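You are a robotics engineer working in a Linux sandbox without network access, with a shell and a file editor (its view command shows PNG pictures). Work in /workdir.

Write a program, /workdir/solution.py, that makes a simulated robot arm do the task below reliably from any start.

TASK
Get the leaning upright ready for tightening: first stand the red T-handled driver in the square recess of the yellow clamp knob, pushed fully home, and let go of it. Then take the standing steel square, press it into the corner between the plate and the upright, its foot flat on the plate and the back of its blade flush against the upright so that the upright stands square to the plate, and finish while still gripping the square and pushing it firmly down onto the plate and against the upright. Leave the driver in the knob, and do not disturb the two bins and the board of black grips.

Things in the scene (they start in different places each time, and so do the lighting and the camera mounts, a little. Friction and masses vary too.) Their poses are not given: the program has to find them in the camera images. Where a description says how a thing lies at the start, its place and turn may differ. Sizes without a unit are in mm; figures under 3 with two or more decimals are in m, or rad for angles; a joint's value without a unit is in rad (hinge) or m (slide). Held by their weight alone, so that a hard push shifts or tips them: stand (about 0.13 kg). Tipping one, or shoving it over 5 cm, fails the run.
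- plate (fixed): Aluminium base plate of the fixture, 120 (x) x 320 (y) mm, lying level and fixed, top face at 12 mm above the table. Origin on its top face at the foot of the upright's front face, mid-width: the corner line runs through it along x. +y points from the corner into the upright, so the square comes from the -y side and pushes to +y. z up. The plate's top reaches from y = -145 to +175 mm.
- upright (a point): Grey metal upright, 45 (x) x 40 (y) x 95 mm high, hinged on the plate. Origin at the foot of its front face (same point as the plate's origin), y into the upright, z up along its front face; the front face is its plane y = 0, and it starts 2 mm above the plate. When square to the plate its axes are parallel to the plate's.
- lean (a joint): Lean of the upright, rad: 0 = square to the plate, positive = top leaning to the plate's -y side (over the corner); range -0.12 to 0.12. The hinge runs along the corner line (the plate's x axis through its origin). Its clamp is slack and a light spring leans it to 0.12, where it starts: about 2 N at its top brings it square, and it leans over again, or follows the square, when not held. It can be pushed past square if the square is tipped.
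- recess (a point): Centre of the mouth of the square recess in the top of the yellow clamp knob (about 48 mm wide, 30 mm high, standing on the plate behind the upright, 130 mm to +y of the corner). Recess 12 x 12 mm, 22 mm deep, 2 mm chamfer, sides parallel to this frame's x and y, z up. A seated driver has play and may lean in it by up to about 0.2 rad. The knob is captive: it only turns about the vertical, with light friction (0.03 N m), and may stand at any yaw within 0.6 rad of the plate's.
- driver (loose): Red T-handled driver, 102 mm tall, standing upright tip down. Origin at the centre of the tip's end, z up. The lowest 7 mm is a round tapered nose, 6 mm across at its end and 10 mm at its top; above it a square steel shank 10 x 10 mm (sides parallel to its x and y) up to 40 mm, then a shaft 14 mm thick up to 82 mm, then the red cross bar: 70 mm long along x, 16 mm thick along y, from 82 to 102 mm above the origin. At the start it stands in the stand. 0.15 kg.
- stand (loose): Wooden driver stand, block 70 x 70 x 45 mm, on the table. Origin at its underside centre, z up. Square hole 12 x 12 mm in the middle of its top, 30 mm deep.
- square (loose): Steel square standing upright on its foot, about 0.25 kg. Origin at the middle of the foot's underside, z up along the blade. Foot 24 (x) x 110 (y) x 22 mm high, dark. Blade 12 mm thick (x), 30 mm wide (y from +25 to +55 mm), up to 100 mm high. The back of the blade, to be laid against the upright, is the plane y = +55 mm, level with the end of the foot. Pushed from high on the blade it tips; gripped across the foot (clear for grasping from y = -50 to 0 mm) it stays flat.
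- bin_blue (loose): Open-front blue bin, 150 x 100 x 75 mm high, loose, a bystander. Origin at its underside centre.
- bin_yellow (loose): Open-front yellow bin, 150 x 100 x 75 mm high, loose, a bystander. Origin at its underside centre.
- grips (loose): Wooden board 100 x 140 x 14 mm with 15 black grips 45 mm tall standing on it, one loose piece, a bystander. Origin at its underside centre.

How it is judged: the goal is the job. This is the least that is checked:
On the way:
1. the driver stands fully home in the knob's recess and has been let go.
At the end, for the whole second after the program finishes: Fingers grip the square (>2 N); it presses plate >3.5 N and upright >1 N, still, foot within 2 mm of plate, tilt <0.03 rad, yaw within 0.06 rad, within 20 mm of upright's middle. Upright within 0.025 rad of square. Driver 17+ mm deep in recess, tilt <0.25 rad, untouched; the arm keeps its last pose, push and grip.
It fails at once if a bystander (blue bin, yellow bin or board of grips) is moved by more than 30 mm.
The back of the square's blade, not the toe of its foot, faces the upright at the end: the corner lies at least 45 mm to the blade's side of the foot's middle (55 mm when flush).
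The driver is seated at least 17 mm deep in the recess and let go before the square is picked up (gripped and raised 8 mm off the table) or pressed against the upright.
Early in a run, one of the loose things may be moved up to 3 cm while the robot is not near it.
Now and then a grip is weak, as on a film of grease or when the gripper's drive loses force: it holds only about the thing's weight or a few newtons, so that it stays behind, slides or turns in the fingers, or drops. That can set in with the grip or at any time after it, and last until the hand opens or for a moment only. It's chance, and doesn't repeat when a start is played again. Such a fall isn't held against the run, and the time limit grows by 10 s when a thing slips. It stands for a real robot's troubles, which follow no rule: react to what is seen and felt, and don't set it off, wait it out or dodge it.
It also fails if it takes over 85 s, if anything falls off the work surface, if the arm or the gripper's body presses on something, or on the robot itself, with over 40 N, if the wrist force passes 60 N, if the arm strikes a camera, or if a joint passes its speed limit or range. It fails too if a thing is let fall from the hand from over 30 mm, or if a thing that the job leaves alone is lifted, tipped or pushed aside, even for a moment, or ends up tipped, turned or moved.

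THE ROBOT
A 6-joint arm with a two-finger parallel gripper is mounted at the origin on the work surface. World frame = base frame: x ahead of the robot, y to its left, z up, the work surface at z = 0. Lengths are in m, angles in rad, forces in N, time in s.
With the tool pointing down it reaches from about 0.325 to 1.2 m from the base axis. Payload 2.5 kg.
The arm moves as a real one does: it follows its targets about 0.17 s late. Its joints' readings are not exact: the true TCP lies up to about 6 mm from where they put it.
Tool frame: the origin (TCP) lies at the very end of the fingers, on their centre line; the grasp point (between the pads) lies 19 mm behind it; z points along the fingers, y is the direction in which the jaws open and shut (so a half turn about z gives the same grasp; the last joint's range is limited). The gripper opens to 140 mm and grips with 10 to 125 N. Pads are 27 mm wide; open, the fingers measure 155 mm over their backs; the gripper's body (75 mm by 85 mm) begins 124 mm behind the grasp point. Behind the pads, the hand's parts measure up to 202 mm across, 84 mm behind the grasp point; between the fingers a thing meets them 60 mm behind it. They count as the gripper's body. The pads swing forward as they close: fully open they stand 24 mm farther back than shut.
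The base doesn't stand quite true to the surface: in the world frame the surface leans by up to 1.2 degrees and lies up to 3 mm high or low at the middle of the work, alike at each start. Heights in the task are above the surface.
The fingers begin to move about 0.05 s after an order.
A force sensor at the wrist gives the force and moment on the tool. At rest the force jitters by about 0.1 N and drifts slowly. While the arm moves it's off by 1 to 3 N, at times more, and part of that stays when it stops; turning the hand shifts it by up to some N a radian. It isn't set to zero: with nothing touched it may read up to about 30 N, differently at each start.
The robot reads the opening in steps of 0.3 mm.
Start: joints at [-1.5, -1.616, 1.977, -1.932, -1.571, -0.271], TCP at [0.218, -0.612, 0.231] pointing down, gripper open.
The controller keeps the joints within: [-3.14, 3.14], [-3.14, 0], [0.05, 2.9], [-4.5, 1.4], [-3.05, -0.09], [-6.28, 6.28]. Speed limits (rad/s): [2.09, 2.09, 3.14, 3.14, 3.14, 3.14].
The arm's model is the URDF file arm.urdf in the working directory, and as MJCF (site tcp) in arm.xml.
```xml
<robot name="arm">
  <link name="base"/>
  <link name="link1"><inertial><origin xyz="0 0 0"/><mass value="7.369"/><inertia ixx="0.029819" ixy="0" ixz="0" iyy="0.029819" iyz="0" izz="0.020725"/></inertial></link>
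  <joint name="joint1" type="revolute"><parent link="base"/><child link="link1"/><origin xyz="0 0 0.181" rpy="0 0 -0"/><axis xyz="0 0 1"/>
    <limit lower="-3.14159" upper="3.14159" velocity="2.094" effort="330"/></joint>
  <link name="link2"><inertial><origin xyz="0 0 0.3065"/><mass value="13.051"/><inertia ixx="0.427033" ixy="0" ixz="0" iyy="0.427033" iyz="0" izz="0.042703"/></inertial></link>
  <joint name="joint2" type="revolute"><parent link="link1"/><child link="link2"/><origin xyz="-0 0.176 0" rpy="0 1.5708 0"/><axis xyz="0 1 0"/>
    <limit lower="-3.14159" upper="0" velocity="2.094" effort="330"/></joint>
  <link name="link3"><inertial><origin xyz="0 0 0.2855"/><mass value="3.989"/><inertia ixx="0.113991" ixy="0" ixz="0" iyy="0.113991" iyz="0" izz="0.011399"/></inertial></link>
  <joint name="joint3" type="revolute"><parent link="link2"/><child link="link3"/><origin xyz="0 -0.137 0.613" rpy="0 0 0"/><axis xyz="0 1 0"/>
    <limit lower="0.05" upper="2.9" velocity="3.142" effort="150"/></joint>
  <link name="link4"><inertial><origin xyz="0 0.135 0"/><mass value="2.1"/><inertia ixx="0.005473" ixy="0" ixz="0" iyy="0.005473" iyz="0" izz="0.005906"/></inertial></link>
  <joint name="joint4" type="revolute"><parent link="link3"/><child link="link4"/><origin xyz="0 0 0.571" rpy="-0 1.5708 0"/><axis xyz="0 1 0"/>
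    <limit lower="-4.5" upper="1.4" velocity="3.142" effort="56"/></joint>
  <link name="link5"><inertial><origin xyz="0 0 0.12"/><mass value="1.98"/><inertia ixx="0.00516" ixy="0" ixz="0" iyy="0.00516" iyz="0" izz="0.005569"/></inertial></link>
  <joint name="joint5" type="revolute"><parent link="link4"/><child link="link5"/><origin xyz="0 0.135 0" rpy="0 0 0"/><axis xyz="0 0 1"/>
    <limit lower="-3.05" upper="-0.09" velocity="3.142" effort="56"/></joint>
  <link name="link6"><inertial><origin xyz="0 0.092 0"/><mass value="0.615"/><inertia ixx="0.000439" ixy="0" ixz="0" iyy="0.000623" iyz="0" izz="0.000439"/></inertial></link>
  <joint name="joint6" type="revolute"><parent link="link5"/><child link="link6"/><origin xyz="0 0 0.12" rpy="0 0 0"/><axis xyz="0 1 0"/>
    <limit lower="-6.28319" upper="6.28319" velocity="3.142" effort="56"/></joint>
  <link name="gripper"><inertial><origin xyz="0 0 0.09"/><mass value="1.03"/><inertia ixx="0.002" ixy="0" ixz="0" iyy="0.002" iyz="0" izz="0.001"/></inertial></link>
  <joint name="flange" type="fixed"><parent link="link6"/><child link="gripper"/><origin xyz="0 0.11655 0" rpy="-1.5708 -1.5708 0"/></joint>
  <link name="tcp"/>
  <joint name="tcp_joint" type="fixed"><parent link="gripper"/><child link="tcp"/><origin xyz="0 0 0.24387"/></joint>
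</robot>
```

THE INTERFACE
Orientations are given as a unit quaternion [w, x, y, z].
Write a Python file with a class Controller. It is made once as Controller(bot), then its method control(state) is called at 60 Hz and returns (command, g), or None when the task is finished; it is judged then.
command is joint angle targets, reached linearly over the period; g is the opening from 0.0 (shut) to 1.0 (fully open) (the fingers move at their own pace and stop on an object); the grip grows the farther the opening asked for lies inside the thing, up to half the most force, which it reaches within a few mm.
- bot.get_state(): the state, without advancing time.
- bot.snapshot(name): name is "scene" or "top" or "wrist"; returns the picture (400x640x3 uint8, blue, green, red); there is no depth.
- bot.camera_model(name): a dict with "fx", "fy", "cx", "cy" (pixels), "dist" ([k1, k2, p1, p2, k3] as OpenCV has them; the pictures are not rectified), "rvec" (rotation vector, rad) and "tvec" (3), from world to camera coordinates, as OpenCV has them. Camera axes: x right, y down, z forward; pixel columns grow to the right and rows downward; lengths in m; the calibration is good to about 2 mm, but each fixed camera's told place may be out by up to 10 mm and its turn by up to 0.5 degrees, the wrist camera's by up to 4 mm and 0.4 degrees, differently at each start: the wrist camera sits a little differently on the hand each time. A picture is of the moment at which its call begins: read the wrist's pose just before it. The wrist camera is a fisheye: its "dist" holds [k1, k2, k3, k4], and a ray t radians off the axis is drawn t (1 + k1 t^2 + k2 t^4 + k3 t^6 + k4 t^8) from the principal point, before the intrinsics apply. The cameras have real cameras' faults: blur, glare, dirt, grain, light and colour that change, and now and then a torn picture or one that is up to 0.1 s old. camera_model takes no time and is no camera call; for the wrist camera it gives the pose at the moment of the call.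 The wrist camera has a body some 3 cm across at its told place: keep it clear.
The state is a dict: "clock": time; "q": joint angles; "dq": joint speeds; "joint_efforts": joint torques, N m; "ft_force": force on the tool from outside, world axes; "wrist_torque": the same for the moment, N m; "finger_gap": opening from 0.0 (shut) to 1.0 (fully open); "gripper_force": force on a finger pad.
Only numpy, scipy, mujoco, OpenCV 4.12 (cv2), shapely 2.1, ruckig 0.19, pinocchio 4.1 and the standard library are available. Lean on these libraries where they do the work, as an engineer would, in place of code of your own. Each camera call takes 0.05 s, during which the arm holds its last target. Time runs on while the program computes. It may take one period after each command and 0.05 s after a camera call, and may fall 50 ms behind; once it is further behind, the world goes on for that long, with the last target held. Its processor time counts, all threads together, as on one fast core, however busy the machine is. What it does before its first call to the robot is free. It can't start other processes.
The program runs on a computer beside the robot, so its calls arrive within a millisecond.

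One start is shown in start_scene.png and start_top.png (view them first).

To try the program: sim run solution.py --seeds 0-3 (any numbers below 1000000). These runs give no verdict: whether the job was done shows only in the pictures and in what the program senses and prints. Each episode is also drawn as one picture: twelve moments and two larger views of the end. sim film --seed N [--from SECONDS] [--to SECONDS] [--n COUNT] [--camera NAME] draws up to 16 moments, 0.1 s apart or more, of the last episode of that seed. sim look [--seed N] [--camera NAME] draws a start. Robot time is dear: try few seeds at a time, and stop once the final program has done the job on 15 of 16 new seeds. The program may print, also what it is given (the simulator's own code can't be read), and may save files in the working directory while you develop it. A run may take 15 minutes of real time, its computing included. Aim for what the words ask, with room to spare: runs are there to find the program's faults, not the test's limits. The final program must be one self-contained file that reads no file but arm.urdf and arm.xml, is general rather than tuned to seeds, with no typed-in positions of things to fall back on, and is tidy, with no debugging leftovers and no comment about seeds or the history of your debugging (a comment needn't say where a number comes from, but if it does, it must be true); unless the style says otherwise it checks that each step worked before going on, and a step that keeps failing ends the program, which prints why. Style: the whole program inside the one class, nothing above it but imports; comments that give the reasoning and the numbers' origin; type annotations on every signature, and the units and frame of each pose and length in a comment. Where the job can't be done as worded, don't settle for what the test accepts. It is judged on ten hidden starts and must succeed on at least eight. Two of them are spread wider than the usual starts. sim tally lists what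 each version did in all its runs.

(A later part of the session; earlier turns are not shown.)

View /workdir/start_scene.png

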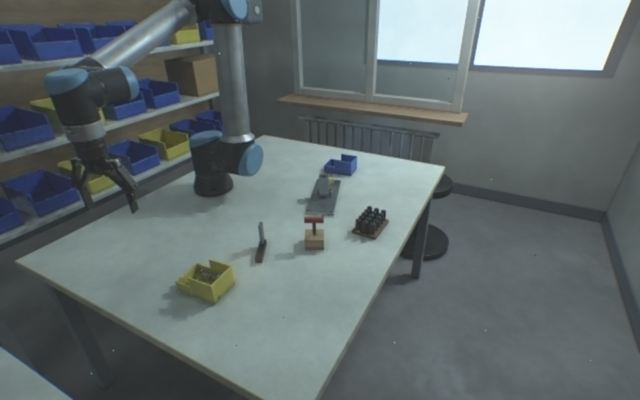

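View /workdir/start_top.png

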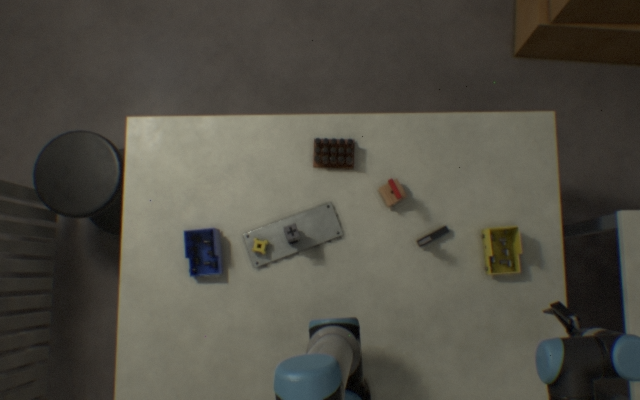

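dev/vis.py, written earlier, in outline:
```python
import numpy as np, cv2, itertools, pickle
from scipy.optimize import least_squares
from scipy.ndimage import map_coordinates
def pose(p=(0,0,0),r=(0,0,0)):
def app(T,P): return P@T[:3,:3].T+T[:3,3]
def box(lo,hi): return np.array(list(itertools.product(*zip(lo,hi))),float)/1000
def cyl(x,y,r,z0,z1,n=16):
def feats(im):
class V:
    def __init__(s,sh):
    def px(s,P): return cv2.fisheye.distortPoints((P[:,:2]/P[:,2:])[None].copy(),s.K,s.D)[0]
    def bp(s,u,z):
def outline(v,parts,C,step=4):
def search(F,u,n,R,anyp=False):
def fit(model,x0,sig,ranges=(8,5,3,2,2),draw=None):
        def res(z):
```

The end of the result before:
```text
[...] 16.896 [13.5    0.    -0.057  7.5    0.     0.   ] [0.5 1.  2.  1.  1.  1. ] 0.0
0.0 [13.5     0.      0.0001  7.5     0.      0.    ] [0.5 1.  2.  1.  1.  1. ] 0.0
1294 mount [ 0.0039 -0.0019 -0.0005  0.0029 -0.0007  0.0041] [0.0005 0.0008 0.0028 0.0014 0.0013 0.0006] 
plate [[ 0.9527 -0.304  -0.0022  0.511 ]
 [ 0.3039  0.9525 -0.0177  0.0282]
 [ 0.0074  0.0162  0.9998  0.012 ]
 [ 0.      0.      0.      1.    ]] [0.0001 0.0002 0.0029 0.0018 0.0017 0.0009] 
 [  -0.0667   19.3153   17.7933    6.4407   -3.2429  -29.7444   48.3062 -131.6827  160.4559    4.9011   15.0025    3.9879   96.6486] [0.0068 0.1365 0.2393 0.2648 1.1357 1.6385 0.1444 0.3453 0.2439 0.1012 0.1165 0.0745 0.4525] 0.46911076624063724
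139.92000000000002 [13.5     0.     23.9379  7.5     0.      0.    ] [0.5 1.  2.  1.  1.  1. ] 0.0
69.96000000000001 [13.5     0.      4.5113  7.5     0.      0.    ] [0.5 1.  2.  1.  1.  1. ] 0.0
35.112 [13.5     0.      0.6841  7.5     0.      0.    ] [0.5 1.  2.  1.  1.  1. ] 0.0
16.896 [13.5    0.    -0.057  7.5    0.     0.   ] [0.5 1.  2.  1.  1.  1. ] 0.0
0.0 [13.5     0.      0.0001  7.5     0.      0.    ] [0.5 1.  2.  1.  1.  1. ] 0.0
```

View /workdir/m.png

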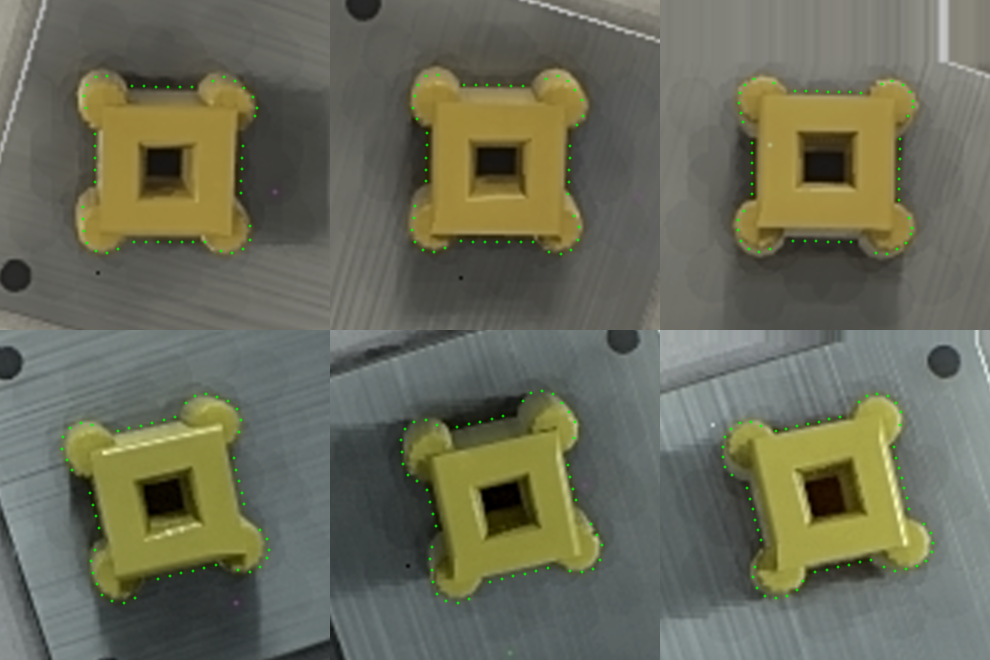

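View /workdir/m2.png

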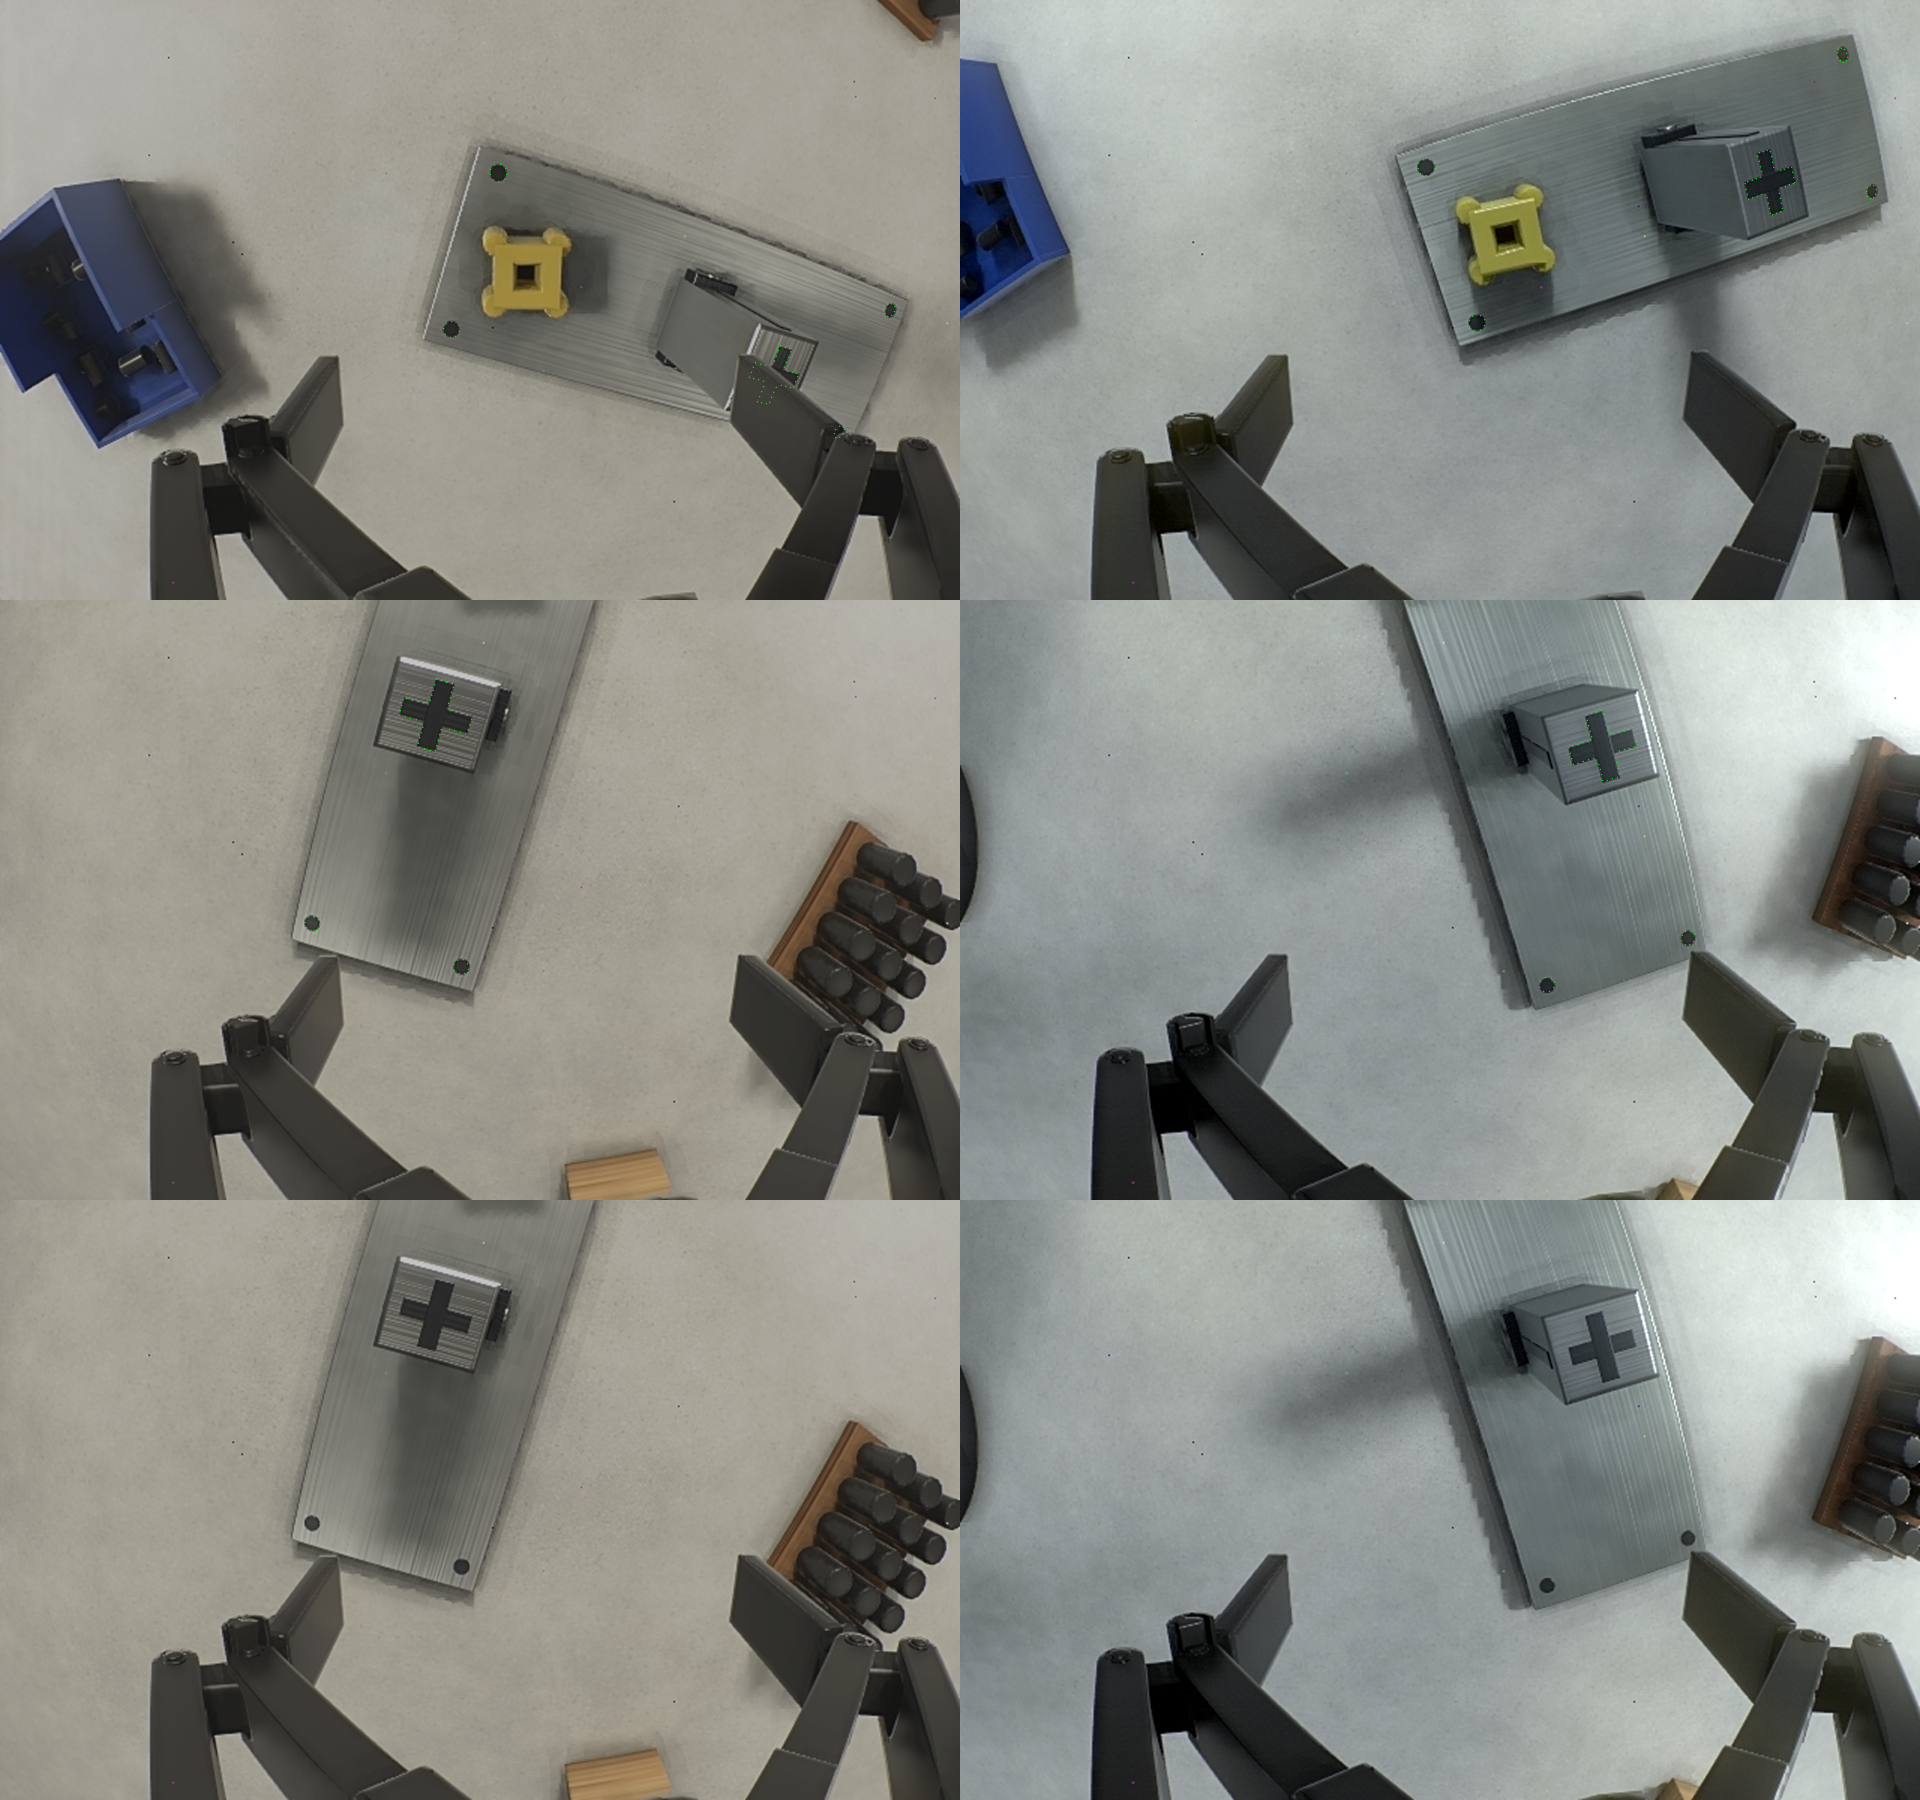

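```bash
cd /workdir; cat > dev/a3.py <<'E'
from vis import *
out=[];out2=[]
def cham(lo,hi,c):
    lo=np.array(lo,float);hi=np.array(hi,float); return np.vstack([box(lo+c*(1-e),hi-c*(1-e)) for e in np.eye(3)])
for f,mount,bu,byaw,su,syaw in (('328',[0.0001,-0.0043,-0.0011,-0.0012,-0.0021,0.0011],(338,209),0.13,(290,260),-1.12),('1294',[0.0039,-0.0019,-0.0005,0.0029,-0.0007,0.0041],(363,232),-0.47,(268,249),-1.15)):
    shots,_=pickle.load(open(f'dev/data/p1_{f}.pkl','rb')); vs={i:V(s) for i,s in enumerate(shots) if s['name']=='wrist'}
    M0=inv(vs[7].tool)@vs[7].cam
    M=M0@pose(mount[:3],mount[3:6])
    for v in vs.values(): v.cam=v.tool@M
    for i in (15,17,18,19,20):
        g=vs[i].gap/2; bk=100*(.9988-np.sqrt(1-((vs[i].gap/2-4.9)/100)**2))
        def fm(y):
            return [(vs[i],[(box((-y[0],y[5]+s*(g+y[1]),-y[2]-65),(y[0],y[5]+s*(g+y[1]+y[3]),-y[2])),'dark',0) for s in (-1,1)]+[(box((-15,s*(g-5),-bk-75),(18,s*(g+30),-bk-45)),None,1) for s in (-1,1)],inv(M)@pose((y[4]/1000,0,0)))]
        y,sd,rms,im=fit(fm,[13.5,0,bk,7.5,0,0],[.5,1,2,1,1,1]); print(vs[i].gap,bk,y,sd,rms)
        if i in(17,19): out2+=im
    b=vs[9].bp(bu,0.112); D0=pose(b-[0,0,.097],(0,0,byaw)); S0=pose(b-[0,0,.112],(0,0,byaw)); Q0=pose(vs[9].bp(su,.02)-[0,0,.02],(0,0,syaw+np.pi/2+(0 if 0 else 0)))
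    Q0=pose(Q0[:3,3],(0,0,0.45))
    drv=[(cham((-35,-8,82),(35,8,102),1.5),'red',3),(cyl(0,0,7,40,82),'dark',2)]
    st=[(box((-35,-35,0),(35,35,45)),'wood',0)]
    sq=[(box((-12,-55,0),(12,55,22)),'dark',0),(box((-6,25,22),(6,55,100)),'any',1)]
    ids=(7,8,9,10)
    x,sd,rms,im=fit(lambda x:[(vs[i],drv,inv(vs[i].cam)@D0@pose(x[:3],x[3:])) for i in ids],np.zeros(6),[.01]*3+[.05,.05,.1],(14,10,8,5,3,2)); D=D0@pose(x[:3],x[3:]);print('drv',D,sd,rms); out+=im
    st2=st+[(app(pose((0,0,.015)),p),None,3) for p,_,_ in drv]
    x,sd,rms,im=fit(lambda x:[(vs[i],st2,inv(vs[i].cam)@S0@pose(x[:3],x[3:])) for i in ids],np.zeros(6),[.01]*3+[.02,.02,.1],(14,10,8,5,3,2)); print('stand',S0@pose(x[:3],x[3:]),sd,rms); out+=im
    x,sd,rms,im=fit(lambda x:[(vs[i],sq,inv(vs[i].cam)@Q0@pose(x[:3],x[3:])) for i in ids],np.zeros(6),[.01]*3+[.02,.02,.1],(14,14,10,8,5,3,2)); print('sq',Q0@pose(x[:3],x[3:]),sd,rms); out+=im
crop(out,420,4); crop(out2,960,2,'m2.png')
E
python3 dev/a3.py
```

View /workdir/m.png

View /workdir/m2.png

```text
139.92000000000002 23.93794050725252 [12.9826  0.85   24.6146  7.0547 -0.1189 -0.2729] [0.1789 0.4739 1.3456 0.33   0.5533 0.1692] 0.33643874337834045
139.92000000000002 23.93794050725252 [12.9533  0.8825 24.6858  6.9619 -0.1719 -0.3239] [0.184  0.4746 1.3449 0.3502 0.5537 0.1741] 0.45940531061988765
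69.96000000000001 4.51127556688199 [13.1404  0.6893  4.8817  7.0145 -0.2668 -0.1745] [0.2495 0.2954 1.5534 0.2959 0.582  0.2021] 0.2498748699978422
35.112 0.6841046010471308 [13.2636  0.3082  0.9653  7.1553 -0.3314 -0.0916] [0.3394 0.1877 1.6436 0.2493 0.6057 0.19  ] 0.1979838822417798
16.896 -0.05703865934791885 [13.4143  0.2016  0.3175  7.143  -0.3429 -0.0791] [0.4608 0.1989 1.735  0.2757 0.6306 0.2124] 0.14525003264434375
drv [[ 0.9878 -0.1507 -0.0394  0.5993]
 [ 0.1474  0.9862 -0.0756 -0.2452]
 [ 0.0503  0.0688  0.9964  0.0074]
 [ 0.      0.      0.      1.    ]] [0.0008 0.0007 0.0005 0.0077 0.0084 0.0046] 0.6990623194210784
stand [[ 0.9893 -0.1459 -0.0095  0.5985]
 [ 0.1457  0.9892 -0.0159 -0.2478]
 [ 0.0117  0.0143  0.9998 -0.0026]
 [ 0.      0.      0.      1.    ]] [0.0003 0.0002 0.0005 0.0056 0.007  0.0034] 0.49859914555555446
sq [[ 0.8832 -0.4496  0.1337  0.5549]
 [ 0.4454  0.8932  0.0619 -0.3293]
 [-0.1472  0.0048  0.9891 -0.0058]
 [ 0.      0.      0.      1.    ]] [0.0002 0.0003 0.0009 0.005  0.003  0.0029] 0.6635672019424226
139.92000000000002 23.93794050725252 [13.1574  0.979  25.3063  6.5393 -0.2542  0.1809] [0.1682 0.4785 1.3527 0.3039 0.5416 0.1466] 0.2397860969604492
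139.92000000000002 23.93794050725252 [13.0509  1.0163 25.4123  6.685  -0.3463  0.1693] [0.1764 0.4793 1.3532 0.3229 0.5445 0.1482] 0.29568346553467767
69.96000000000001 4.51127556688199 [13.2646  0.9871  5.6713  6.4555 -0.5573  0.166 ] [0.2651 0.3235 1.5743 0.3506 0.5778 0.2146] 0.40155812566386523
35.112 0.6841046010471308 [13.2327  0.4944  1.6019  6.9286 -0.6694  0.3808] [0.4438 0.201  1.7255 0.2553 0.6227 0.1815] 0.2975027308725914
16.896 -0.05703865934791885 [13.3406  0.3656  0.7991  6.8917 -0.6376  0.3587] [0.4604 0.2771 1.7527 0.332  0.6256 0.2283] 0.355186061989162
drv [[ 0.8851  0.4635 -0.0428  0.6368]
 [-0.4614  0.8857  0.0514 -0.3444]
 [ 0.0618 -0.0257  0.9978  0.0048]
 [ 0.      0.      0.      1.    ]] [0.0016 0.001  0.0005 0.0104 0.0166 0.004 ] 0.7007366401808779
stand [[ 0.8874  0.459  -0.0425  0.6374]
 [-0.4557  0.8875  0.069  -0.3394]
 [ 0.0694 -0.0419  0.9967 -0.0034]
 [ 0.      0.      0.      1.    ]] [0.0002 0.0002 0.0005 0.0047 0.0068 0.0033] 0.56041050539478
sq [[ 0.8981 -0.4183  0.1357  0.5477]
 [ 0.4107  0.9081  0.0815 -0.3886]
 [-0.1573 -0.0175  0.9874 -0.0077]
 [ 0.      0.      0.      1.    ]] [0.0002 0.0003 0.0009 0.0055 0.0026 0.003 ] 0.6913118164336048
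```

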